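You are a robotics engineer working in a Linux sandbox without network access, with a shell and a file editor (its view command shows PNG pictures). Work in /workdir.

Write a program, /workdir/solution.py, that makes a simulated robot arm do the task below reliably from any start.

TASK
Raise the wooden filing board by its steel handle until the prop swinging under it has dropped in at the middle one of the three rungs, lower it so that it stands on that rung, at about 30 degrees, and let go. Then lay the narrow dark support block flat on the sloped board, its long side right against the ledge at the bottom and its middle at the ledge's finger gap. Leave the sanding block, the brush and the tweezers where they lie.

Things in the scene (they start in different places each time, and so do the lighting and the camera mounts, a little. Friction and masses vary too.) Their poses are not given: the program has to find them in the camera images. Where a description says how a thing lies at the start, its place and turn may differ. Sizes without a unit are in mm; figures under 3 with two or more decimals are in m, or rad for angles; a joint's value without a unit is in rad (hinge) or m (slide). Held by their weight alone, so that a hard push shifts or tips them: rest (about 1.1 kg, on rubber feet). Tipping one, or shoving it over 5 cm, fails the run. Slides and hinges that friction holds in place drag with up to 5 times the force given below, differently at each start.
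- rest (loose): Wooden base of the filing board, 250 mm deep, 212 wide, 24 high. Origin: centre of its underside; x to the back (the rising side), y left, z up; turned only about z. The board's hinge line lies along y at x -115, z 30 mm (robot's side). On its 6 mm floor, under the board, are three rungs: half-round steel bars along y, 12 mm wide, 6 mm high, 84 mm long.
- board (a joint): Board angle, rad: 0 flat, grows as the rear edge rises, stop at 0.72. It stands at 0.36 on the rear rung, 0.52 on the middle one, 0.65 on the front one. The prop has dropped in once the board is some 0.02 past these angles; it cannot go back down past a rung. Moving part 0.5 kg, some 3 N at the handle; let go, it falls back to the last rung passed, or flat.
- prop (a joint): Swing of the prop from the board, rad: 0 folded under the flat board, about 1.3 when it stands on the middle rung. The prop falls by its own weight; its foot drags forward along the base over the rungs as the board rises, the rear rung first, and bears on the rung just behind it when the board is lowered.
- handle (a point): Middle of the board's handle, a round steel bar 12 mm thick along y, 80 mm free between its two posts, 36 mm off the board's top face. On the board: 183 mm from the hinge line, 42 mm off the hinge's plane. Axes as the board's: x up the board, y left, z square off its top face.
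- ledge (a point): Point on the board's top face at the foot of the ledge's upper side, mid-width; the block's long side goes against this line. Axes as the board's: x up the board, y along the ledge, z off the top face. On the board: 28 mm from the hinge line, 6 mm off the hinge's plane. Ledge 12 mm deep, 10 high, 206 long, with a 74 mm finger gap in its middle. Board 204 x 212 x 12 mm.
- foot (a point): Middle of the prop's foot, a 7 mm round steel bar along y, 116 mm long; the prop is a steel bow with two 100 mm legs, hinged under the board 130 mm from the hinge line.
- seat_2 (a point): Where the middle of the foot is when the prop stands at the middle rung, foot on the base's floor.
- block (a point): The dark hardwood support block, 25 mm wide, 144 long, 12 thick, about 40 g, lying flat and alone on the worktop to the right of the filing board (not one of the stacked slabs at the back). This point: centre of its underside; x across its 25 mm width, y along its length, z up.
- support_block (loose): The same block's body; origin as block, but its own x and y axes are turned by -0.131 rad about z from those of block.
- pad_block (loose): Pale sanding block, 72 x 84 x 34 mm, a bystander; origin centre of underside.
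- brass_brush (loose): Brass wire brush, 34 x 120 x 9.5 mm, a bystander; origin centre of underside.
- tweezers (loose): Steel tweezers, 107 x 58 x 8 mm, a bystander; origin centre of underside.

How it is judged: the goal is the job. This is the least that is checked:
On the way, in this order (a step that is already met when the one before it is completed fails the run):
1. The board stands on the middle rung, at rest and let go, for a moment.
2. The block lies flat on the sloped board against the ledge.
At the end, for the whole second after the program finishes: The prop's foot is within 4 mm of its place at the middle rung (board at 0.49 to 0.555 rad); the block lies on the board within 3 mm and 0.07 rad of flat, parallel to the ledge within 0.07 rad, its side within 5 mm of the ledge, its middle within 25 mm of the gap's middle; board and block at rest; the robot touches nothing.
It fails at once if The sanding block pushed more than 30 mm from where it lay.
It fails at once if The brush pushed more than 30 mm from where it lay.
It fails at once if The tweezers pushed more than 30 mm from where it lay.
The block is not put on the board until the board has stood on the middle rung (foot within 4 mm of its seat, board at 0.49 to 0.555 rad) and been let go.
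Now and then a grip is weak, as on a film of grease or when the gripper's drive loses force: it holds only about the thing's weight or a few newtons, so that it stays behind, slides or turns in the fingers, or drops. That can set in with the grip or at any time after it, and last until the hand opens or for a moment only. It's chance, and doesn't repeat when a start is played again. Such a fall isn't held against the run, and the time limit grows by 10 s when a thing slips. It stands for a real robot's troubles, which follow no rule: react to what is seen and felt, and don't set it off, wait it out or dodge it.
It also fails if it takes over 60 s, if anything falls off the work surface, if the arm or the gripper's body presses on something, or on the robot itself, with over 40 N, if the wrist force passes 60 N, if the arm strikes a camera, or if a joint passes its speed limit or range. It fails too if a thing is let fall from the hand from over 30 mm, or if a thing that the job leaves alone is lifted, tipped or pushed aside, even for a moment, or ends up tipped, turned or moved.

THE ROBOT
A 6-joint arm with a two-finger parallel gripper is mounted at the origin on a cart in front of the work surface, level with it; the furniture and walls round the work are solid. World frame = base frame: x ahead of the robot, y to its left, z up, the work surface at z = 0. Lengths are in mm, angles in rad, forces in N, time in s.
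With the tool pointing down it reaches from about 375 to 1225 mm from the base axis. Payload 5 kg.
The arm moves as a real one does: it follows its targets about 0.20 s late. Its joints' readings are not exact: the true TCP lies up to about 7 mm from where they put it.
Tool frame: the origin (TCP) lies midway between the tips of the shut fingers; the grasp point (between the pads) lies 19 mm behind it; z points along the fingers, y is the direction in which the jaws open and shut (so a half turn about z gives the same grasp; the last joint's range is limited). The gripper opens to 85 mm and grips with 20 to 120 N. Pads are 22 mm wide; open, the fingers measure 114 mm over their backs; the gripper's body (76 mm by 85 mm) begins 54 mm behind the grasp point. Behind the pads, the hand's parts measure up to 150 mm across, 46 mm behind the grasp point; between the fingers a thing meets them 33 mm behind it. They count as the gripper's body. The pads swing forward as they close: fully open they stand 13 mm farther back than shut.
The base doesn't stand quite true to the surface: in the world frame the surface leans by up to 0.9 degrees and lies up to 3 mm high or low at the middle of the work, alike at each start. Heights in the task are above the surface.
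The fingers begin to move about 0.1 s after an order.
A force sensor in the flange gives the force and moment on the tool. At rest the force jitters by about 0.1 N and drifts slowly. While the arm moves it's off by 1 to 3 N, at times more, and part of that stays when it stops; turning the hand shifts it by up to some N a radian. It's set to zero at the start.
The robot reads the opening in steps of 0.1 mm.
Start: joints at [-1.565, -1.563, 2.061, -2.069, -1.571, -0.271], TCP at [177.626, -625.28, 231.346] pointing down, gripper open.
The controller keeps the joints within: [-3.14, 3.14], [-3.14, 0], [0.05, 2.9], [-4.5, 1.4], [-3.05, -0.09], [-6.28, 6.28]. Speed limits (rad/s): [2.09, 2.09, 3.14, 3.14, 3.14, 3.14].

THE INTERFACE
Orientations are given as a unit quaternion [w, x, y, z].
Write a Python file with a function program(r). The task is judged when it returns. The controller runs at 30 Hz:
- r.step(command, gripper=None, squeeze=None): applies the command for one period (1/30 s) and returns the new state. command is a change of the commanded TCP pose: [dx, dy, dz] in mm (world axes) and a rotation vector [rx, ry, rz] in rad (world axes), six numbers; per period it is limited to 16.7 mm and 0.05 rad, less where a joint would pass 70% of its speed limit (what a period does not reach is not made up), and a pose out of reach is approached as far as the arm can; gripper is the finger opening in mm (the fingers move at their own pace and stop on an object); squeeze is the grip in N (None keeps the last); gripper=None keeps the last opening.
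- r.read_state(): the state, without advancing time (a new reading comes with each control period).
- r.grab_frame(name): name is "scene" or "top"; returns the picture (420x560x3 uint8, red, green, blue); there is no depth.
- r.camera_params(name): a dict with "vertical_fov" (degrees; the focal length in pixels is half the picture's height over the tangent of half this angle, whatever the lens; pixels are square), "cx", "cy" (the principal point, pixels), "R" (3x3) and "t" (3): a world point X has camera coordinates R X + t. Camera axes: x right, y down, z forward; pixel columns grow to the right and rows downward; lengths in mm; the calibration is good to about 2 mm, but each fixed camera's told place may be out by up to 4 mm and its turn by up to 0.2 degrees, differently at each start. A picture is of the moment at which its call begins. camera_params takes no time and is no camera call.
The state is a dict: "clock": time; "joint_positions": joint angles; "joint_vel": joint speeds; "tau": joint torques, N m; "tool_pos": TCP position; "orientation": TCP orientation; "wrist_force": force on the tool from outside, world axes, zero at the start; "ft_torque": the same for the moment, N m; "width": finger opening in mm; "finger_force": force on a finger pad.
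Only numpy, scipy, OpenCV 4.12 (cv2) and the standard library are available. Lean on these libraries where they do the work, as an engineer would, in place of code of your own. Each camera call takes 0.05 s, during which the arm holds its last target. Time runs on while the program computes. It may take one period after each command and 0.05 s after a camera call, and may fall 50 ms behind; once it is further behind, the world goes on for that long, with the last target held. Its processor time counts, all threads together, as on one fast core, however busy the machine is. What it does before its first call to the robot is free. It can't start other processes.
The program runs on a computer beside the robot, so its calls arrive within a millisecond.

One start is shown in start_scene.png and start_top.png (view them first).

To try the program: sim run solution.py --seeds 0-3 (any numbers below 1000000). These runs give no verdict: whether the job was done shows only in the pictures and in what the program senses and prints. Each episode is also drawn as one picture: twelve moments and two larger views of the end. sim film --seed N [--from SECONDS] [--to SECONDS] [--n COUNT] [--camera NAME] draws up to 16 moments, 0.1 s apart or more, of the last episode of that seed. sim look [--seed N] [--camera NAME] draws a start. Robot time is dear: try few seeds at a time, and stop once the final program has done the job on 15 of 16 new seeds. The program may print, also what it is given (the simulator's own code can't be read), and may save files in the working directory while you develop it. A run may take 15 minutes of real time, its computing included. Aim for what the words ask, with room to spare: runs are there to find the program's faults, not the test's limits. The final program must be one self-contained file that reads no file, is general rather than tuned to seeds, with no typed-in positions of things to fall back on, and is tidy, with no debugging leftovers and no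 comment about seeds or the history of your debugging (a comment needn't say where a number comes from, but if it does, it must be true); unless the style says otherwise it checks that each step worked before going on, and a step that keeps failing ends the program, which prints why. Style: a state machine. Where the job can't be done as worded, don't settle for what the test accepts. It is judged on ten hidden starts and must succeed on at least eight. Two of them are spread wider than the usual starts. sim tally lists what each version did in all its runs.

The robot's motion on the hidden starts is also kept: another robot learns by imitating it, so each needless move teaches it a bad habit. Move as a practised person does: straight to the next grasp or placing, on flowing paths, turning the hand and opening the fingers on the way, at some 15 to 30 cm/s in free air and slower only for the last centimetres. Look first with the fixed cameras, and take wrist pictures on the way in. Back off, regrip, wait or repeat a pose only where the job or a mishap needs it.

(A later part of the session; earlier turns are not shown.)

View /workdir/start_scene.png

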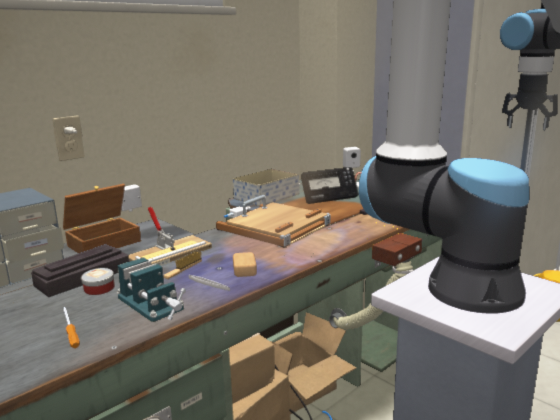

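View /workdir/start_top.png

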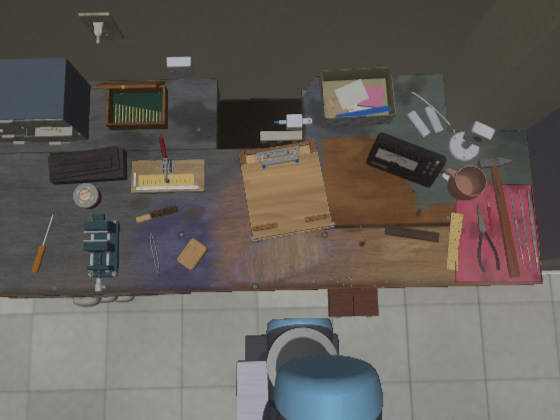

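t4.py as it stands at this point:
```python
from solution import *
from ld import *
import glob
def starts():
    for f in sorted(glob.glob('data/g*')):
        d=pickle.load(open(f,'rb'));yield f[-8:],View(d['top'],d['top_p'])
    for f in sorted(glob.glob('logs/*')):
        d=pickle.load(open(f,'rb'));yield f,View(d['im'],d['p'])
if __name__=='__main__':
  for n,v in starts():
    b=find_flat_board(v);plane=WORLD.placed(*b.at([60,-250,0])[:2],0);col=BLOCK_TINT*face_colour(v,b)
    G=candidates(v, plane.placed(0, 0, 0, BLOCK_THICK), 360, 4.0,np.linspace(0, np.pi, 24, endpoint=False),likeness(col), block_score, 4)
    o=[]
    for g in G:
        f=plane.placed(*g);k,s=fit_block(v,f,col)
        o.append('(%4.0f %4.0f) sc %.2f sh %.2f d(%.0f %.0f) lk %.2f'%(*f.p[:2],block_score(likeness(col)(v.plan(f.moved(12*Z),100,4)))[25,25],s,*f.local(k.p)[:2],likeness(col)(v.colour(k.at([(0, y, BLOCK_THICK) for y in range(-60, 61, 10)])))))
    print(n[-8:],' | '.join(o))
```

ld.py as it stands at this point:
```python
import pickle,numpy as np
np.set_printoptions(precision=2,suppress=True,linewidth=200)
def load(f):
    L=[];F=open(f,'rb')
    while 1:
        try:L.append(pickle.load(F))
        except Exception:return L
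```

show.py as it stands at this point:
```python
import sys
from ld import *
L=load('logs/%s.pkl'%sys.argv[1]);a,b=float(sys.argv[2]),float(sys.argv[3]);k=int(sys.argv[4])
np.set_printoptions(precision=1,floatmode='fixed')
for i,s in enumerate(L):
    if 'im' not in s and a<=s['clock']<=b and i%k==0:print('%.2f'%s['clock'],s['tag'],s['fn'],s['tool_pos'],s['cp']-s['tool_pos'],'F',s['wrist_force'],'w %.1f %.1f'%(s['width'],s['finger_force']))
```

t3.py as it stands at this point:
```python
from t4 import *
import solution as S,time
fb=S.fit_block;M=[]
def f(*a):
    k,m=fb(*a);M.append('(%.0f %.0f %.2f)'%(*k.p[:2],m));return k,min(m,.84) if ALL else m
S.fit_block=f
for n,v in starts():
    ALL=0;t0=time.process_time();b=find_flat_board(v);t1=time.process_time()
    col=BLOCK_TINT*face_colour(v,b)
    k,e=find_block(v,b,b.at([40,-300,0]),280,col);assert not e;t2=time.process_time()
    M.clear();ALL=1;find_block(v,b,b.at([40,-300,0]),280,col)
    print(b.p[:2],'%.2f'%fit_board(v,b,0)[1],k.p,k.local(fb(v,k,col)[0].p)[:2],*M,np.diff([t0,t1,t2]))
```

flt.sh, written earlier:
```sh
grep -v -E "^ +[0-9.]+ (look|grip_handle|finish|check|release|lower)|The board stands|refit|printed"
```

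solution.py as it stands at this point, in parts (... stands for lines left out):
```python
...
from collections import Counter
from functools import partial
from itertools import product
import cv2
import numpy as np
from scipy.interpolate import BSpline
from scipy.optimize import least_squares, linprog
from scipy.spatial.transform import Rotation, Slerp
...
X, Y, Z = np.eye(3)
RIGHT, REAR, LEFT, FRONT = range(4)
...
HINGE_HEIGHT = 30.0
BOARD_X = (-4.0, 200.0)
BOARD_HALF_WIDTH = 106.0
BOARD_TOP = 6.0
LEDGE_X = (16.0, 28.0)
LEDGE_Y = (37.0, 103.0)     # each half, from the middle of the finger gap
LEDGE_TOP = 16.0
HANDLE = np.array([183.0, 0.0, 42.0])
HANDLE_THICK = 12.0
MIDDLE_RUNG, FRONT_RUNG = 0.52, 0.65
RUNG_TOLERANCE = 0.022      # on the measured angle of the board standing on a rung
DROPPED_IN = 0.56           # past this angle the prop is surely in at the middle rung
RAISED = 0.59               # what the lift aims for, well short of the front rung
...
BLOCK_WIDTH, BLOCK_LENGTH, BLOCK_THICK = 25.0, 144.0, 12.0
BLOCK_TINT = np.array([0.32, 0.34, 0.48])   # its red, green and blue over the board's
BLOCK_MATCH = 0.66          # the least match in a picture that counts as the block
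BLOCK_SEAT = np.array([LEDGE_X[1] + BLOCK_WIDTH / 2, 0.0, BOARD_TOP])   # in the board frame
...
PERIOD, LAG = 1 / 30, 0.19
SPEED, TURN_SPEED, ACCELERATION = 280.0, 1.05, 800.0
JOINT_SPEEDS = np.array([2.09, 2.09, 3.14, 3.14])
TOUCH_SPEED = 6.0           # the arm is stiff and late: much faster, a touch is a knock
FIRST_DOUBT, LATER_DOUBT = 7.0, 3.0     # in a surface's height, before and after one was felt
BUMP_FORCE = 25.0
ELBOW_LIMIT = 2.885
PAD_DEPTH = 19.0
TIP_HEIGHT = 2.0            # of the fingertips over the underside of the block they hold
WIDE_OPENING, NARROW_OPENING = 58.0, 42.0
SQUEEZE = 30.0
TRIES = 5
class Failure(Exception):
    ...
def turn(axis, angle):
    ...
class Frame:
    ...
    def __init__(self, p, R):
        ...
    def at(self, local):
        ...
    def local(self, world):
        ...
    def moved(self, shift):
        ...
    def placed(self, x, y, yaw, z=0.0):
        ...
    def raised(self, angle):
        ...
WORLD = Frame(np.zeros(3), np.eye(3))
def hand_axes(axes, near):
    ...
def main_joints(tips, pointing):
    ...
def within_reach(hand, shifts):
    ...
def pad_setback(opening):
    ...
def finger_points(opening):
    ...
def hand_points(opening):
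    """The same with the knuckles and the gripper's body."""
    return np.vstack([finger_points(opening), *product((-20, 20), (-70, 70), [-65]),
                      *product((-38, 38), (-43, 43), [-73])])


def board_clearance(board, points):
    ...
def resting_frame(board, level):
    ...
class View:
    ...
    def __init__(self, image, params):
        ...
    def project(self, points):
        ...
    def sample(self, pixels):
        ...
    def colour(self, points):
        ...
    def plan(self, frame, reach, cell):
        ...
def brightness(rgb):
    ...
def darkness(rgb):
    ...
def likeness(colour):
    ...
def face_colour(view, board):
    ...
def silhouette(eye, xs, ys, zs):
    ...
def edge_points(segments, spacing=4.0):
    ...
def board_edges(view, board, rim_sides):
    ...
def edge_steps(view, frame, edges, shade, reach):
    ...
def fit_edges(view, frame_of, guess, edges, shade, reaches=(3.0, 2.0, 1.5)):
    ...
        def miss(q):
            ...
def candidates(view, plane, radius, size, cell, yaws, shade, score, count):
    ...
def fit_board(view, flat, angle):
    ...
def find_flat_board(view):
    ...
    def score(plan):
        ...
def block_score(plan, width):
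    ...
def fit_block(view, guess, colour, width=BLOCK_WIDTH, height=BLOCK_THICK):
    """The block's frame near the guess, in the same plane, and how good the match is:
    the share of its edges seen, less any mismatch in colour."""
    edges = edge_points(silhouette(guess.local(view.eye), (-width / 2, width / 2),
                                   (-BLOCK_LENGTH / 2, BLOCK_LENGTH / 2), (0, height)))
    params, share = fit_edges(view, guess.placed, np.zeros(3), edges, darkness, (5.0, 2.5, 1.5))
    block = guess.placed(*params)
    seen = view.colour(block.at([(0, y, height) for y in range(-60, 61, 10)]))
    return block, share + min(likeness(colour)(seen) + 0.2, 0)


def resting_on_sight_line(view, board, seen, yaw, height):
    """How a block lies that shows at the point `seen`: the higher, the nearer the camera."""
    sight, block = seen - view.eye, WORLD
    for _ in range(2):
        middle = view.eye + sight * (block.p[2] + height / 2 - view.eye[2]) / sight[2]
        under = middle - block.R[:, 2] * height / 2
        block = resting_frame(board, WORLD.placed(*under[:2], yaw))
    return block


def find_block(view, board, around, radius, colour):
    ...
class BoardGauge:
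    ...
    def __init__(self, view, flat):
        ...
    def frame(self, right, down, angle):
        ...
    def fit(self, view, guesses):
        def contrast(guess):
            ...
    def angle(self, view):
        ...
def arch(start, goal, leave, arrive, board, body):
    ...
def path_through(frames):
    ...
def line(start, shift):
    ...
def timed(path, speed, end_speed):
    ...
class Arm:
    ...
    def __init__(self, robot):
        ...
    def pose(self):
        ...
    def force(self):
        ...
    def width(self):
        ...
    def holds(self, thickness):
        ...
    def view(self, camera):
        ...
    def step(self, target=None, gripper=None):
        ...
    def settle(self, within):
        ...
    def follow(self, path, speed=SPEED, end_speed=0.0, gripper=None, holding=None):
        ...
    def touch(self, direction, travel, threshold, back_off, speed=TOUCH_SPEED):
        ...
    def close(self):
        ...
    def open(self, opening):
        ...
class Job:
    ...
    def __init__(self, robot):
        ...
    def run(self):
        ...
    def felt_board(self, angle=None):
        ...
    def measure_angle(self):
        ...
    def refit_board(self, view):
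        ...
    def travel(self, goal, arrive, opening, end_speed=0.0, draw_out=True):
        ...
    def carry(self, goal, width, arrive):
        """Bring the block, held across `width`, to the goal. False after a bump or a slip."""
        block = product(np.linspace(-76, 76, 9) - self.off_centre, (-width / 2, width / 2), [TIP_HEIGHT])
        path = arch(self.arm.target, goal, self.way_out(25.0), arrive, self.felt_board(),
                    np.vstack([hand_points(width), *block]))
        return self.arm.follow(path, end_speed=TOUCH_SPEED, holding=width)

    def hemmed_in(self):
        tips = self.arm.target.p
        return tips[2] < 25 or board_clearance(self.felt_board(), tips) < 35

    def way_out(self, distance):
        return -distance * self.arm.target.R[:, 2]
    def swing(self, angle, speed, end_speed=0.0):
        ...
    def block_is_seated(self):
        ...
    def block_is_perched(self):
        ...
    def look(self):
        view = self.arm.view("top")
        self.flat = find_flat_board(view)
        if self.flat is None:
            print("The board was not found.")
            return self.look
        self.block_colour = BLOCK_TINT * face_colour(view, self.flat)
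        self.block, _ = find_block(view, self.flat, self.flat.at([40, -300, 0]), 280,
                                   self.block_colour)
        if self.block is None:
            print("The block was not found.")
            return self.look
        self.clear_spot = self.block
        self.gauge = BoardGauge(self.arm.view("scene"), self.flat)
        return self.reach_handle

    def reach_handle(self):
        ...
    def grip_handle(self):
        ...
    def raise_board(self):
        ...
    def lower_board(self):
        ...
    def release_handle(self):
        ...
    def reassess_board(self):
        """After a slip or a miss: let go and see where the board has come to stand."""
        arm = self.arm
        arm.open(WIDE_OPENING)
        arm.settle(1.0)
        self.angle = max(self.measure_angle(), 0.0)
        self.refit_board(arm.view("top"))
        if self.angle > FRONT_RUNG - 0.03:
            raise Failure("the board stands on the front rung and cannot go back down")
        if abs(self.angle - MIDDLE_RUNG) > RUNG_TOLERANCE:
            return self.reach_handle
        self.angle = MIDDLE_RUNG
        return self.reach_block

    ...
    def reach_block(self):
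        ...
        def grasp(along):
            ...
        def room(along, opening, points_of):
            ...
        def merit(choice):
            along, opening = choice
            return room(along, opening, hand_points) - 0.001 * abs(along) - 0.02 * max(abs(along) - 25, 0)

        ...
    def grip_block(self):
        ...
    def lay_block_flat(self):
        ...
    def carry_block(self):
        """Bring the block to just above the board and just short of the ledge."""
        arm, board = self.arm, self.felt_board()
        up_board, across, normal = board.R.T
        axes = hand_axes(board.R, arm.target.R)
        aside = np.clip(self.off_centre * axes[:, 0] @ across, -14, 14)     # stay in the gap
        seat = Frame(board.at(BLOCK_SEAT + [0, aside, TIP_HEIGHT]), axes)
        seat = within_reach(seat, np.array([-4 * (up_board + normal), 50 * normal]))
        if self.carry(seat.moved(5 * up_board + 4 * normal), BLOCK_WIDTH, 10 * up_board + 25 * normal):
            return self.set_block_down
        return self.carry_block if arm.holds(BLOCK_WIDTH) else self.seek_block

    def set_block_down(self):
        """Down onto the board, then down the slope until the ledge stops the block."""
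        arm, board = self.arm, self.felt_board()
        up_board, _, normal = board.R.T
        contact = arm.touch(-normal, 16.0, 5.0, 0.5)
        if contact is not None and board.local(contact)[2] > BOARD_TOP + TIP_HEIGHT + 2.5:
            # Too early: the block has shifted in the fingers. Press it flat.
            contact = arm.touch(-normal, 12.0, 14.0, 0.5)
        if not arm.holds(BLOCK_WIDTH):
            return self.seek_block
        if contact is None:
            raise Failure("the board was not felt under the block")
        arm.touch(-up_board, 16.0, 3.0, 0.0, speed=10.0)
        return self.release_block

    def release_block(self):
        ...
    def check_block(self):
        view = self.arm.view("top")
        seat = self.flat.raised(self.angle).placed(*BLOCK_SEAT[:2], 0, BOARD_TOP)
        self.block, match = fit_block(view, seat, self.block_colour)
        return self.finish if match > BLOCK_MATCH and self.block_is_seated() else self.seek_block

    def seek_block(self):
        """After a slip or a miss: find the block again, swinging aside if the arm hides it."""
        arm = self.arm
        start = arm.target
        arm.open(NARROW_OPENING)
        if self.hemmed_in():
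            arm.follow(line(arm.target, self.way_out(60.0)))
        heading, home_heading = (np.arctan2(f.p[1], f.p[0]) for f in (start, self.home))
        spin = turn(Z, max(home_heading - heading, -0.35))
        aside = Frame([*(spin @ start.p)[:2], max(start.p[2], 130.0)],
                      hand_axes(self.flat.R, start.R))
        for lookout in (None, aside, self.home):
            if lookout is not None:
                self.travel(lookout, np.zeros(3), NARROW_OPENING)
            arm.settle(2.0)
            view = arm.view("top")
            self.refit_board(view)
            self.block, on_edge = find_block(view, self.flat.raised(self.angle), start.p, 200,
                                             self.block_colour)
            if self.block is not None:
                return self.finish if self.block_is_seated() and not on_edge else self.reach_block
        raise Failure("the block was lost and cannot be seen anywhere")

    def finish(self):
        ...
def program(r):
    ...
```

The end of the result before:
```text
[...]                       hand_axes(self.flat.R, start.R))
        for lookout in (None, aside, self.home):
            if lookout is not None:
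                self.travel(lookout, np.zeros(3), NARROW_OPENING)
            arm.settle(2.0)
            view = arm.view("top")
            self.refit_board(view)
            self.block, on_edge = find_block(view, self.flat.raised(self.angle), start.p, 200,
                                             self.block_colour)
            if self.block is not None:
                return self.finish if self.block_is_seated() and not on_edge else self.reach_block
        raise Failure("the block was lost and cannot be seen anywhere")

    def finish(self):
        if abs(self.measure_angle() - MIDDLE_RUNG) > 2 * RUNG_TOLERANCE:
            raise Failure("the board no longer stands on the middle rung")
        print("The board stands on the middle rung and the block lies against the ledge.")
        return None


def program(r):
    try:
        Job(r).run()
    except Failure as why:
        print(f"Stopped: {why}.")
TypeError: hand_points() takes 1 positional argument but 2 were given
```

```bash
cd /workdir; python3 - <<'E'
s=open('solution.py').read()
def R(a,b):
    global s
    assert s.count(a)==1,a
    s=s.replace(a,b)
R("""        block = product(np.linspace(-76, 76, 9) - self.off_centre, (-width / 2, width / 2), [TIP_HEIGHT])
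""","""        block = product(np.linspace(-76, 76, 9) - self.off_centre, (-width / 2, width / 2),
                        [TIP_HEIGHT])
""")
R("""            return room(along, opening, hand_points) - 0.001 * abs(along) - 0.02 * max(abs(along) - 25, 0)
""","""            cost = 0.001 * abs(along) + 0.02 * max(abs(along) - 25, 0)
            return room(along, opening, hand_points) - cost
""")
R("""        if self.carry(seat.moved(5 * up_board + 4 * normal), BLOCK_WIDTH, 10 * up_board + 25 * normal):
""","""        hover = seat.moved(5 * up_board + (4 + self.dip(seat)) * normal)
        if self.carry(hover, BLOCK_WIDTH, 10 * up_board + 25 * normal):
""")
R("""        if contact is not None and board.local(contact)[2] > BOARD_TOP + TIP_HEIGHT + 2.5:
""","""        expected = BOARD_TOP + TIP_HEIGHT + self.dip(arm.target)
        if contact is not None and board.local(contact)[2] > expected + 2.5:
""")
R("    def hemmed_in(self):",'''    def dip(self, hand):
        """How much sooner the block meets the board if the hand is not quite square to it."""
        return 20 * np.linalg.norm(np.cross(hand.R[:, 2], self.felt_board().R[:, 2]))

    def hemmed_in(self):''')
R("""see where the board has come to stand.\"\"\"
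""","""see where the board has come to stand.\"\"\"
        print("The handle slipped or the board did not seat: looking again.")
""")
R("""swinging aside if the arm hides it.\"\"\"
""","""swinging aside if the arm hides it.\"\"\"
        print("The block is neither in the hand nor in its place: looking again.")
""")
R("""        arm.touch(-up_board, 16.0, 3.0, 0.0, speed=10.0)
""","""        arm.touch(-up_board, 16.0, 3.0, 0.0, speed=10.0)    # the camera checks the result
""")
open('solution.py','w').write(s)
E
cat > t13.py <<'E'
from t4 import *
rng=np.random.default_rng(1);bad=n=0
for nm,v in list(starts())[:20]:
    im=v.image.copy();ref=None
    for k in range(5):
        if k: v.image=np.clip(255*(im/255)**rng.uniform(.8,1.25)*rng.uniform(.55,1.4)*rng.uniform(.85,1.15,3)+rng.normal(0,3,im.shape),0,255).astype(np.float32)
        b=find_flat_board(v);blk=b and find_block(v,b,b.at([40,-300,0]),280,BLOCK_TINT*face_colour(v,b))[0]
        o=np.r_[b.p,blk.p] if blk else np.zeros(6)
        if k==0:ref=o
        else:
            n+=1
            if np.abs(o-ref).max()>2:bad+=1;print(nm,k,o-ref)
print(bad,n)
E
python3 t13.py; awk 'length>100' solution.py; sim run solution.py --seeds 100-107
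```

```text
_892.pkl 1 [-434.5   -63.76  -30.   -479.32  264.21    0.  ]
1003.pkl 2 [   0.      0.03    0.   -170.11  349.96    0.  ]
1006.pkl 1 [-477.48  -32.88  -30.   -505.73  297.1     0.  ]
1035.pkl 1 [-433.41 -120.98  -30.   -430.87  224.82    0.  ]
4 80
seed 100: ran (17.89 s, 0.11 s of it while the program computed)
  peaks (forces smoothed over 0.04 s; joint_speed as a share of its limit): {'wrist_N': 18.32, 'joint_speed': 0.47}
  printed:
    The board stands on the middle rung and the block lies against the ledge.
seed 101: ran (18.16 s, 0.07 s of it while the program computed)
  peaks (forces smoothed over 0.04 s; joint_speed as a share of its limit): {'wrist_N': 21.76, 'joint_speed': 0.41}
  printed:
    The board stands on the middle rung and the block lies against the ledge.
seed 102: ran (23.37 s, 0.28 s of it while the program computed)
  peaks (forces smoothed over 0.04 s; joint_speed as a share of its limit): {'wrist_N': 21.43, 'joint_speed': 0.41}
  printed:
    The block is neither in the hand nor in its place: looking again.
    The board stands on the middle rung and the block lies against the ledge.
seed 103: ran (18.74 s, 0.09 s of it while the program computed)
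  peaks (forces smoothed over 0.04 s; joint_speed as a share of its limit): {'wrist_N': 28.11, 'joint_speed': 0.43}
  printed:
    The board stands on the middle rung and the block lies against the ledge.
seed 104: ran (17.76 s, 0.14 s of it while the program computed)
  peaks (forces smoothed over 0.04 s; joint_speed as a share of its limit): {'wrist_N': 20.26, 'joint_speed': 0.4}
  printed:
    The board stands on the middle rung and the block lies against the ledge.
seed 105: ran (18.88 s, 0.1 s of it while the program computed)
  peaks (forces smoothed over 0.04 s; joint_speed as a share of its limit): {'wrist_N': 19.77, 'joint_speed': 0.5}
  printed:
    The board stands on the middle rung and the block lies against the ledge.
seed 106: ran (20.57 s, 0.25 s of it while the program computed)
  peaks (forces smoothed over 0.04 s; joint_speed as a share of its limit): {'wrist_N': 31.9, 'joint_speed': 0.49}
  printed:
    The block is neither in the hand nor in its place: looking again.
    The board stands on the middle rung and the block lies against the ledge.
seed 107: ran (25.68 s, 0.22 s of it while the program computed)
  peaks (forces smoothed over 0.04 s; joint_speed as a share of its limit): {'wrist_N': 20.49, 'joint_speed': 0.48}
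  printed:
    The block is neither in the hand nor in its place: looking again.
    The board stands on the middle rung and the block lies against the ledge.
seed 100 drawn, picture: /workdir/pics/film_62_100.png
seed 101 drawn, picture: /workdir/pics/film_62_101.png
seed 102 drawn, picture: /workdir/pics/film_62_102.png
seed 103 drawn, picture: /workdir/pics/film_62_103.png
seed 104 drawn, picture: /workdir/pics/film_62_104.png
seed 105 drawn, picture: /workdir/pics/film_62_105.png
seed 106 drawn, picture: /workdir/pics/film_62_106.png
seed 107 drawn, picture: /workdir/pics/film_62_107.png
8 run
```

```bash
cd /workdir; sim film --seed 102 --from 11.4 --to 14.4 --n 8 --camera top;sim film --seed 106 --from 11.4 --to 16 --n 8 --camera top; sim film --seed 107 --from 11.4 --to 16 --n 8 --camera top; python3 - <<'E'
import cv2,numpy as np
T=[]
for s in range(100,108):
    im=cv2.imread('pics/film_62_%d.png'%s);T.append(np.hstack([cv2.resize(im[830:990,210:380],None,fx=1.5,fy=1.5),cv2.resize(im[830:990,790:960],None,fx=1.5,fy=1.5)]))
cv2.imwrite('v.png',np.vstack([np.hstack(T[i:i+4]) for i in(0,4)]))
E
cat > t14.py <<'E'
from t4 import *
import solution as S
fb=S.fit_block;M=[]
def f(v,g,c,*a):
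    k,m=fb(v,g,c,*a);M.append('(%.0f %.0f %.2f)'%(*k.p[:2],m));return k,m
S.fit_block=f
rng=np.random.default_rng(1)
for nm,v in list(starts())[:20]:
    im=v.image.copy()
    for k in range(1,5):
        g,a,t=rng.uniform(.8,1.25),rng.uniform(.55,1.4),rng.uniform(.85,1.15,3);no=rng.normal(0,3,im.shape)
        if (nm,k) in(('_892.pkl',1),('1003.pkl',2),('1006.pkl',1),('1035.pkl',1)):
            v.image=np.clip(255*(im/255)**g*a*t+no,0,255).astype(np.float32);M.clear()
            b=find_flat_board(v);print(nm,g,a,t,b and face_colour(v,b));b and find_block(v,b,b.at([40,-300,0]),280,BLOCK_TINT*face_colour(v,b));print(*M)
E
python3 t14.py
```

View /workdir/v.png

```text
picture: /workdir/pics/part_4_102.png
picture: /workdir/pics/part_5_106.png
picture: /workdir/pics/part_6_107.png
_892.pkl 1.2056325756844082 1.2113680568723626 [1.14 1.05 1.  ] [255.   192.14 102.6 ]
(664 -286 0.20) (339 -284 0.29) (339 -41 0.33) (269 -137 0.17) (334 -278 0.58) (264 -134 0.19) (334 -422 0.45) (334 -24 0.60)
1003.pkl 1.2424456042771175 0.623928656718942 [1.14 0.93 0.89] [107.18  66.96  39.8 ]
(342 31 0.56) (271 -142 0.39) (343 -321 0.30) (225 -49 -0.16) (336 30 0.72) (266 -139 0.43) (230 -50 0.18) (543 -29 0.56)
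1006.pkl 1.1785928138403878 1.2890787709859977 [1.04 1.02 1.09] [237.19 180.57 135.03]
(340 -287 0.44) (340 -355 0.19) (796 -211 0.41) (445 -489 -0.44) (335 -267 0.50) (432 -495 0.15) (636 -393 -0.52) (501 -301 0.40)
1035.pkl 1.1893183733685286 1.1816975342097105 [1.15 1.13 1.06] [255.   198.79 122.35]
(336 31 0.48) (664 -293 0.09) (243 -19 -0.55) (336 -56 0.42) (232 -19 0.35) (330 31 0.64) (329 -431 0.50) (329 -289 0.51)
```

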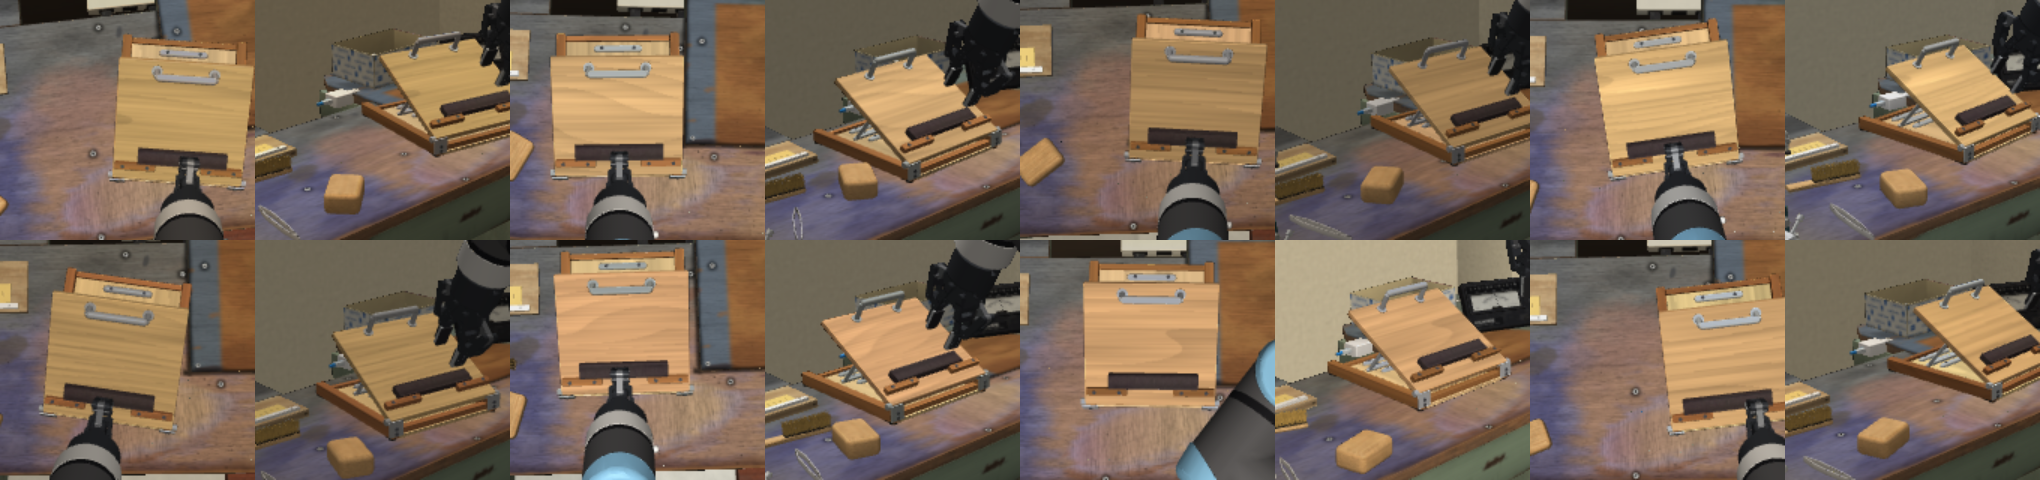

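View /workdir/pics/film_62_106.png

```bash
cd /workdir; sim run dev.py --seeds 106,107,102 | sh flt.sh
```

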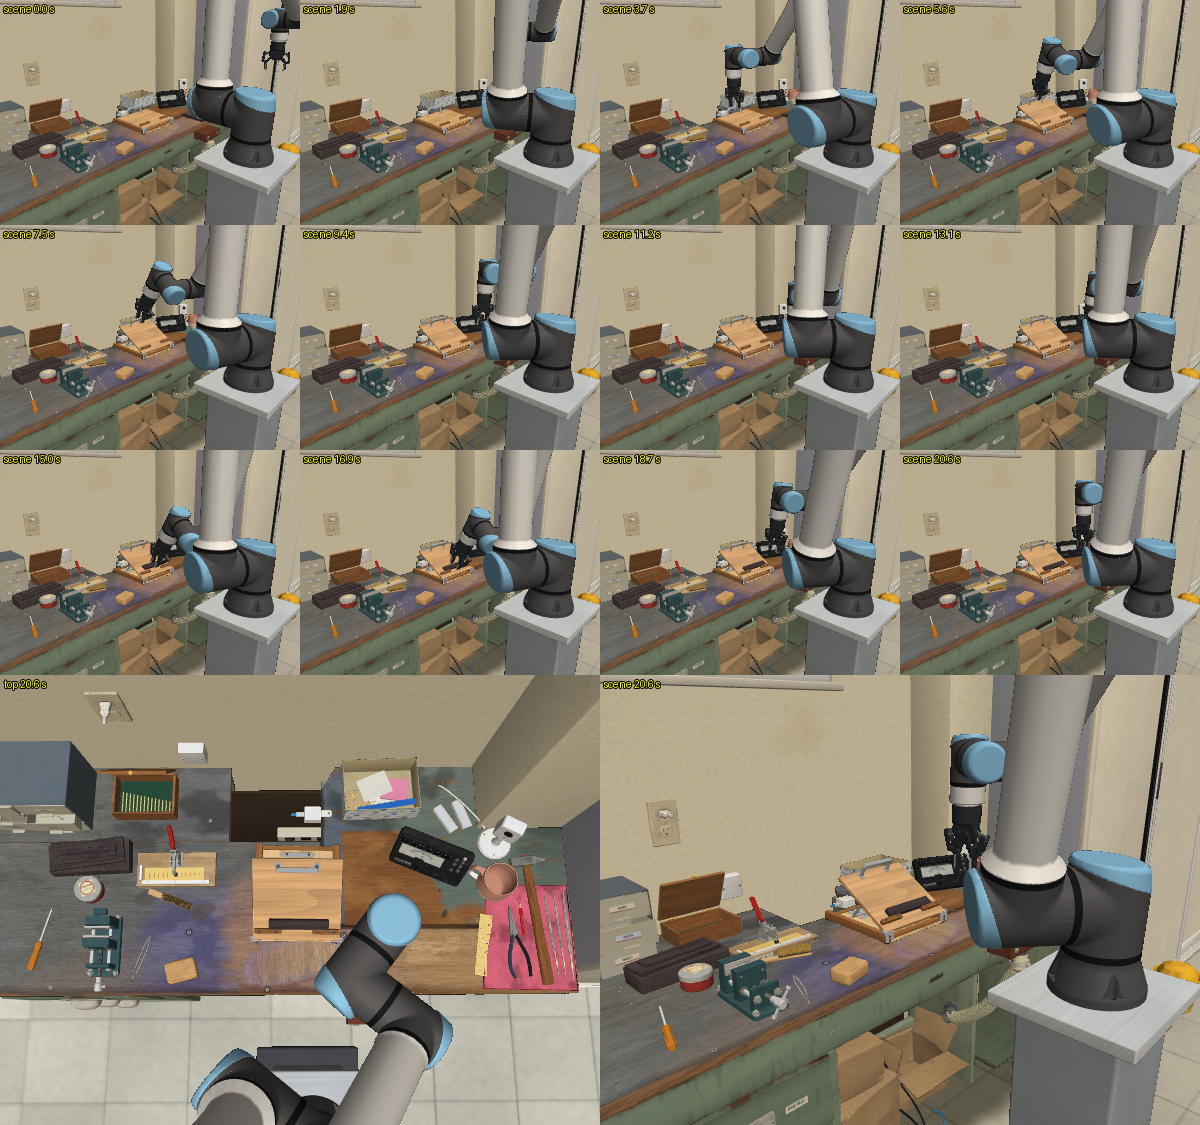

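```text
seed 106: ran (19.45 s, 0.08 s of it while the program computed)
  peaks (forces smoothed over 0.04 s; joint_speed as a share of its limit): {'wrist_N': 31.9, 'joint_speed': 0.49}
    log 262_5542
    0.18 reach_handle
    4.58 raise_board
         measure_angle 0.583421710857518
         touch after 2.7 at [606.777  29.867 140.162] bias [-3.872  0.05   0.   ]
         measure_angle 0.5214599386391525
    7.52 reach_block
    9.92 grip_block
         touch after 9.6 at [ 423.147 -212.754   -7.212] bias [-3.872  0.05   0.   ]
    12.30 carry_block
    14.57 set_block_down
         touch after 2.8 at [496.197  31.294  57.939] bias [-3.872  0.05  -2.629]
         touch after 5.9 at [490.78  31.33  55.48] bias [-3.872  0.05  -2.629]
    17.22 seek_block
    The block is neither in the hand nor in its place: looking again.
         seat err [-1.096 -4.301 -0.   ] skew 0.002
         measure_angle 0.5153306200176201
    DONE 17.4 bias [-3.872  0.05  -2.629]
seed 107: ran (26.49 s, 0.29 s of it while the program computed)
  peaks (forces smoothed over 0.04 s; joint_speed as a share of its limit): {'wrist_N': 17.96, 'joint_speed': 0.48}
    log 628_5479
    0.18 reach_handle
    4.25 raise_board
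         measure_angle 0.587652917844277
         touch after 2.6 at [567.999 -46.703 140.274] bias [0. 0. 0.]
         measure_angle 0.5288309953671525
    7.15 reach_block
    9.87 grip_block
         touch after 11.2 at [ 592.207 -237.41    -8.782] bias [0. 0. 0.]
    12.52 carry_block
    14.93 set_block_down
         touch after 3.5 at [459.75  -71.779  55.792] bias [ 0.   0.  -4.2]
         touch after 7.0 at [453.447 -72.436  52.8  ] bias [ 0.   0.  -4.2]
    17.84 seek_block
    The block is neither in the hand nor in its place: looking again.
         seat err [-0.715 41.247  0.   ] skew 0.046
    17.93 reach_block
    18.91 grip_block
         touch after 2.0 at [453.07  -41.604  49.557] bias [ 0.   0.  -4.2]
    19.89 carry_block
    21.73 set_block_down
         touch after 3.3 at [460.093 -71.284  55.966] bias [ 0.   0.  -4.2]
         touch after 4.6 at [455.836 -71.716  54.157] bias [ 0.   0.  -4.2]
         seat err [-1.122 10.908 -0.   ] skew 0.019
         measure_angle 0.5179599989097241
    DONE 24.4 bias [ 0.   0.  -4.2]
seed 102: ran (18.32 s, 0.07 s of it while the program computed)
  peaks (forces smoothed over 0.04 s; joint_speed as a share of its limit): {'wrist_N': 19.0, 'joint_speed': 0.41}
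    log 847_5409
    0.17 reach_handle
    4.44 raise_board
         measure_angle 0.5985322073391315
         touch after 2.7 at [591.6    -1.285 140.181] bias [-8.335  0.649  0.   ]
         measure_angle 0.5340120493704347
    7.41 reach_block
    9.21 grip_block
         touch after 9.3 at [ 456.767 -263.576   -6.857] bias [-8.335  0.649  0.   ]
    11.53 carry_block
    13.12 set_block_down
         touch after 5.1 at [482.677   7.293  56.335] bias [-8.335  0.649 -2.275]
         touch after 6.3 at [477.026   7.727  53.71 ] bias [-8.335  0.649 -2.275]
         seat err [-0.642  1.943 -0.   ] skew 0.003
         measure_angle 0.5252755205240387
    DONE 16.3 bias [-8.335  0.649 -2.275]
seed 102 drawn, picture: /workdir/pics/film_65_102.png
seed 106 drawn, picture: /workdir/pics/film_65_106.png
seed 107 drawn, picture: /workdir/pics/film_65_107.png
3 run
```

```bash
cd /workdir; cat > t15.py <<'E'
from solution import *
from ld import *
rows=[]
for n in('262_5542','628_5479'):
    L=load('logs/%s.pkl'%n);I=[s for s in L if 'im' in s and s['cam']=='top'];v=View(I[0]['im'],I[0]['p'])
    b=find_flat_board(v);col=BLOCK_TINT*face_colour(v,b);k,_=find_block(v,b,b.at([40,-300,0]),280,col)
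    print(n,b.p,b.R[1,0],k.p,k.R[:,1],b.local(k.p),fit_block(v,k,col)[1])
    ims=[v.plan(WORLD.placed(*(k.p[:2]+b.p[:2])/2,0,12),200,.7)[::-1,::-1]]
    for s in I[1:3]:
        w=View(s['im'],s['p']);ims.append(w.plan(WORLD.placed(*(k.p[:2]+b.p[:2])/2,0,12),200,.7)[::-1,::-1])
    B=b.placed(2,0,0).raised(.52);q,m=fit_block(w,B.placed(40.5,0,0,6),col);print(s['tag'],B.local(q.p),m)
    rows.append(np.hstack(ims))
cv2.imwrite('v.png',np.vstack(rows)[...,::-1].astype(np.uint8))
E
python3 t15.py; python3 show.py 262_5542 11.7 15 4; python3 show.py 628_5479 12 15.2 4
```

View /workdir/v.png

```text
262_5542 [463.26  31.64  30.  ] -0.013005513092054112 [ 426.98 -212.76    0.  ] [-1.    0.02  0.  ] [ -33.1  -244.86  -30.  ] 0.9868421052631579
check_block [39.29 -4.25  6.  ] 0.6447368421052632
628_5479 [421.41 -60.96  30.  ] 0.09539477260200352 [ 533.86 -223.12    0.  ] [-0.97  0.24  0.  ] [  96.47 -172.14  -30.  ] 0.9868421052631579
check_block [37.78  3.86  6.  ] 0.5526315789473685
11.78 grip_block touch [ 423.2 -212.8   -7.3] [-0.1  0.1  6.7] F [-13.3   7.7  35.3] w 58.1 17.8
11.93 grip_block close [ 423.1 -212.7   -2.9] [-0.0  0.0  2.3] F [-1.4 -1.9  0.4] w 57.9 0.0
12.07 grip_block close [ 423.1 -212.8   -1.2] [-0.0  0.0  0.5] F [-2.0 -2.1  0.0] w 44.7 0.0
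12.20 grip_block close [ 423.1 -212.7   -0.7] [-0.0  0.0  0.1] F [-2.3 -1.3  3.8] w 24.8 3.3
12.33 carry_block follow [ 423.2 -212.8   -0.6] [-0.1  0.1  1.0] F [-2.0 -2.3  1.3] w 24.2 29.5
12.47 carry_block follow [ 423.1 -212.6    0.3] [ 0.4  1.2 10.1] F [-2.3 -2.1 -1.1] w 24.2 29.4
12.60 carry_block follow [ 423.4 -211.3    7.6] [ 3.0 10.3 21.6] F [-2.7 -2.3 -1.5] w 24.2 29.4
12.73 carry_block follow [ 425.6 -204.4   22.2] [ 4.3 16.1 17.3] F [-2.0 -0.9  1.7] w 24.2 29.4
12.87 carry_block follow [ 428.9 -193.0   34.6] [ 5.1 19.6 12.6] F [-2.1 -1.6  1.5] w 24.2 29.4
13.00 carry_block follow [ 432.6 -179.2   43.6] [ 5.6 20.7  9.2] F [-1.0 -1.8  0.0] w 24.2 29.4
13.13 carry_block follow [ 436.7 -164.4   50.2] [ 5.8 21.5  7.0] F [-1.4 -2.3  0.6] w 24.2 29.4
13.27 carry_block follow [ 440.9 -149.1   55.2] [ 6.0 22.2  5.7] F [-0.5 -1.7  0.5] w 24.2 29.4
13.40 carry_block follow [ 445.4 -133.4   59.2] [ 6.2 22.9  4.9] F [-2.0  1.6  0.4] w 24.2 29.4
13.53 carry_block follow [ 450.0 -117.1   62.6] [ 6.4 23.7  4.4] F [-0.8 -1.2  1.0] w 24.2 29.4
13.67 carry_block follow [ 454.7 -100.3   65.6] [ 6.5 24.5  4.1] F [-2.0 -1.1 -0.7] w 24.9 2.0
13.80 carry_block follow [459.6 -83.0  68.3] [ 6.7 25.5  3.9] F [-1.2 -1.2 -1.3] w 23.8 34.6
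13.93 carry_block follow [464.7 -65.0  70.9] [ 7.0 27.0  4.1] F [0.5 0.9 0.4] w 23.8 34.6
14.07 carry_block follow [470.1 -45.9  73.5] [ 7.6 29.3  4.6] F [ 0.2 -1.3  0.5] w 23.8 34.6
14.20 carry_block follow [475.8 -25.4  76.3] [ 8.4 31.7  4.6] F [-2.2 -2.1 -0.4] w 23.8 34.6
14.33 carry_block follow [482.0  -3.1  79.0] [ 9.0 29.5 -2.3] F [1.5 0.6 1.2] w 23.8 34.6
14.47 carry_block follow [488.4  17.2  77.0] [  5.8  14.0 -12.9] F [0.8 0.9 0.8] w 23.8 34.6
14.60 set_block_down touch [492.6  27.3  68.5] [ 2.3  4.0 -8.3] F [-0.7 -0.9  0.6] w 23.8 34.6
14.73 set_block_down touch [494.2  30.4  62.4] [ 1.1  0.9 -2.9] F [ 0.8 -0.9  0.1] w 23.8 34.6
14.87 set_block_down touch [494.9  31.1  60.2] [ 0.7  0.2 -1.4] F [ 0.7 -0.8  1.0] w 23.8 34.6
15.00 set_block_down touch [495.4  31.3  59.2] [ 0.6  0.0 -1.1] F [ 0.0 -0.6  0.4] w 23.8 34.6
12.00 grip_block touch [ 592.2 -237.5   -8.9] [-0.1  0.1  6.7] F [-5.8  7.9 19.4] w 57.9 9.8
12.15 grip_block close [ 592.2 -237.4   -4.5] [-0.0  0.0  2.3] F [1.3 2.6 0.3] w 57.9 0.0
12.28 grip_block close [ 592.2 -237.4   -2.7] [-0.1  0.0  0.5] F [ 1.7  2.6 -0.5] w 44.7 0.0
12.42 grip_block close [ 592.2 -237.4   -2.3] [-0.0  0.0  0.1] F [1.0 4.5 7.1] w 24.8 13.0
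12.62 carry_block follow [ 592.3 -237.4   -2.1] [-0.1  0.1  2.3] F [1.9 1.8 1.1] w 24.2 30.1
12.76 carry_block follow [ 592.0 -237.2   -0.4] [ 0.1 -0.1 10.0] F [ 2.3  1.4 -0.9] w 24.2 30.0
12.89 carry_block follow [ 592.0 -237.2    7.4] [-0.1  0.2 26.1] F [ 2.0  2.9 -1.6] w 24.2 30.0
13.03 carry_block follow [ 591.8 -237.0   26.0] [-1.0  1.2 43.4] F [ 2.0  2.4 -1.3] w 24.2 30.0
13.16 carry_block follow [ 591.3 -236.3   56.5] [-3.5  4.1 48.4] F [ 2.7  2.9 -1.9] w 24.2 30.0
13.29 carry_block follow [ 589.3 -233.8   90.5] [-7.2  8.4 36.3] F [2.4 2.2 0.5] w 24.2 30.0
13.43 carry_block follow [ 584.7 -228.0  116.4] [-10.5  12.2  16.9] F [0.2 1.9 2.1] w 24.2 30.0
13.56 carry_block follow [ 577.3 -219.4  128.7] [-13.4  15.9   2.3] F [2.0 2.7 2.2] w 24.2 30.0
13.69 carry_block follow [ 567.8 -208.3  130.6] [-14.5  17.5  -4.0] F [2.5 0.6 0.3] w 24.2 30.0
13.82 carry_block follow [ 557.4 -196.0  127.8] [-15.2  18.4  -5.8] F [2.2 0.9 1.0] w 24.2 30.0
13.96 carry_block follow [ 546.5 -183.0  123.6] [-15.8  19.2  -6.4] F [ 1.1  2.1 -0.2] w 24.2 30.0
14.09 carry_block follow [ 535.2 -169.5  119.0] [-16.4  20.0  -6.7] F [ 1.2  1.4 -1.4] w 24.2 30.0
14.22 carry_block follow [ 523.4 -155.4  114.1] [-17.2  21.0  -7.0] F [ 2.7  0.7 -0.3] w 24.2 30.0
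14.36 carry_block follow [ 511.1 -140.7  108.9] [-18.3  22.3  -7.4] F [ 1.4 -1.1 -0.3] w 24.2 30.0
14.49 carry_block follow [ 498.1 -125.0  103.4] [-19.8  24.1  -8.1] F [ 2.3 -0.6  0.3] w 24.2 30.0
14.62 carry_block follow [ 483.9 -108.0   97.3] [-21.5  26.7 -12.2] F [ 1.0  1.3 -0.2] w 24.2 30.0
14.76 carry_block follow [469.1 -89.6  88.0] [-11.8  17.0 -20.3] F [-0.3  1.5  1.3] w 24.2 30.0
14.89 carry_block follow [460.8 -77.6  73.8] [ -2.9   5.7 -14.0] F [-0.1  1.7  0.1] w 24.2 30.0
15.03 set_block_down touch [458.5 -73.4  63.6] [-0.2  1.5 -5.3] F [ 1.5  1.7 -0.5] w 24.2 30.0
15.16 set_block_down touch [458.3 -72.2  59.6] [ 0.4  0.4 -1.9] F [1.0 0.6 0.5] w 24.2 30.0
```

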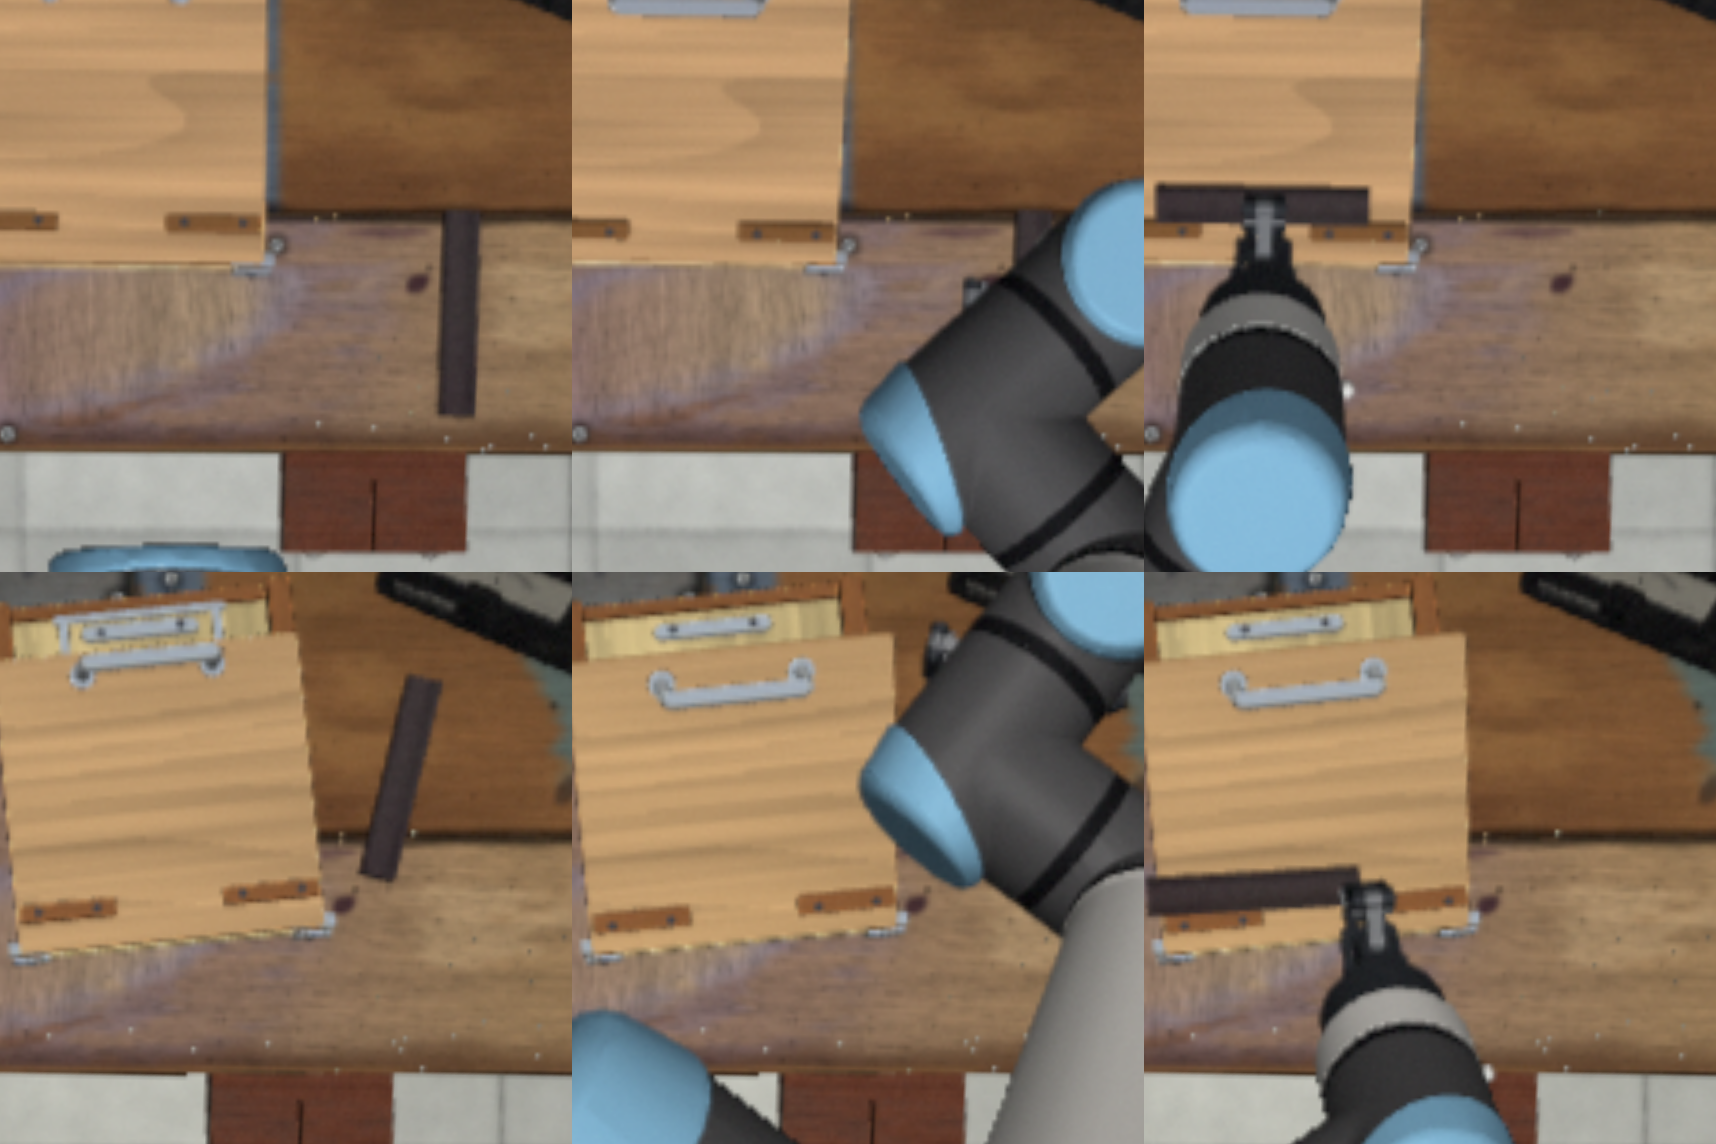

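```bash
cd /workdir; python3 - <<'E'
s=open('solution.py').read()
def R(a,b):
    global s
    assert s.count(a)==1,a
    s=s.replace(a,b)
def B(a,b,new):
    global s
    i=s.index(a);j=s.index(b,i);s=s[:i]+new+s[j:]
B("    seen = view.colour(block.at([(0, y, height)","\n\ndef resting_on_sight",'''    ends = [view.colour(block.at([(0, side * y, height) for y in range(50, 69, 3)]))
            for side in (-1, 1)]
    return block, share + min(likeness(colour)(np.array(ends)).min() + 0.2, 0)
''')
R("the share of its edges seen, less any mismatch in colour.","the share of its edges seen, less any mismatch in the colour of either end.")
R("""        return self.finish if match > BLOCK_MATCH and self.block_is_seated() else self.seek_block
""","""        seen = match > BLOCK_MATCH - 0.15      # the hand hides its middle
        return self.finish if seen and self.block_is_seated() else self.seek_block
""")
B("        self.block_colour = BLOCK_TINT","        self.clear_spot = self.block",'''        for shade in (1.0, 0.75, 1.3):      # how dark the block looks depends on the light
            self.block_colour = shade * BLOCK_TINT * face_colour(view, self.flat)
            self.block, on_edge = find_block(view, self.flat, self.flat.at([40, -300, 0]), 280,
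                                             self.block_colour)
            if self.block is not None and not on_edge and self.block.p[2] < 1:
                break
        else:
            print("The block was not found.")
            return self.look
''')
R('''    return np.vstack([finger_points(opening), *product((-20, 20), (-70, 70), [-65]),''','''    knuckle = 64 + 0.13 * opening
    return np.vstack([finger_points(opening), *product((-20, 20), (-knuckle, knuckle), [-65]),''')
open('solution.py','w').write(s)
E
python3 - <<'E'
import re
s=open('/workdir/t13.py').read()
s=s.replace("blk=b and find_block(v,b,b.at([40,-300,0]),280,BLOCK_TINT*face_colour(v,b))[0]","""blk=None
        for sc in (1,.75,1.3) if b else ():
            k_,e=find_block(v,b,b.at([40,-300,0]),280,sc*BLOCK_TINT*face_colour(v,b))
            if k_ and not e and k_.p[2]<1:blk=k_;break""")
open('/workdir/t13.py','w').write(s)
E
python3 t13.py; python3 t3.py | awk '{print substr($0,1,90)}' | awk -F'(' '{print $2}' | tr '\n' ' '; cat > t16.py <<'E'
from solution import *
from ld import *
import glob
for f in sorted(glob.glob('logs/*')):
    I=[s for s in load(f) if 'im' in s and s['cam']=='top'];v=View(I[0]['im'],I[0]['p']);b=find_flat_board(v);col=BLOCK_TINT*face_colour(v,b)
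    for s in I:
        if s['tag']=='check_block':
            B=b.placed(2,0,0).raised(.52);q,m=fit_block(View(s['im'],s['p']),B.placed(40.5,0,0,6),col);print(f[5:13],(B.local(q.p)-BLOCK_SEAT)[:2].round(1),'%.2f'%m,end=' | ')
E
echo; python3 t16.py
```

```text
0 80
448 -113 1.00)  479 -264 0.97)  451 -203 1.00)  402 -217 1.00)  451 -169 0.97)  405 -298 1.00)  403 -275 1.00)  506 -320 0.97)  463 -162 0.99)  506 -297 0.91)  527 -239 0.93)  467 -205 0.96)  467 -216 0.96)  431 -225 0.99)  517 -148 0.95)  424 -257 1.00)  502 -317 0.84)  487 -187 0.91)  399 -291 1.00)  421 -137 1.00)  427 -213 0.99)  467 -205 0.96)  403 -275 1.00)  506 -320 0.97)  431 -225 0.99)  527 -239 0.93)  517 -148 0.95)  479 -264 0.97)  506 -297 0.91)  424 -257 1.00)  405 -298 1.00)  402 -217 1.00)  421 -137 1.00)  463 -162 0.99)  451 -169 0.97)  448 -113 1.00)  487 -187 0.91)  502 -317 0.84)  534 -223 0.99)  451 -203 1.00)  467 -216 0.96)  399 -291 1.00)  465 -264 1.00)  
262_5542 [-1.2 -4.2] 0.64 | 281_5455 [-1.2  3.2] 0.87 | 292_5331 [0.8 1.8] 0.86 | 324_5306 [5.3 1.6] 0.87 | 430_5399 [-1.8  0. ] -0.60 | 510_5563 [-2.2  2.1] 0.93 | 520_5239 [-0.8  1. ] 0.56 | 525_5475 [-0.2  0.9] 0.87 | 533_5329 [0.8 2.8] 0.88 | 568_5465 [-0.7  1.6] 0.88 | 578_5370 [-1.2  1.6] 0.86 | 583_5479 [-0.1  2. ] 0.85 | 584_5455 [-0.2 -1.9] 0.92 | 586_5599 [0.  3.7] 0.84 | 626_5273 [-2.2  4. ] 0.91 | 628_5479 [-2.7  3.9] -0.35 | 628_5479 [-0.6 11. ] 0.83 | 652_5372 [ -0.9 -10.2] 0.87 | 669_5324 [-0.2  0. ] -0.48 | 671_5421 [ -0.  -10.8] 1.00 | 847_5409 [-0.5  2.1] 0.87 |
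```

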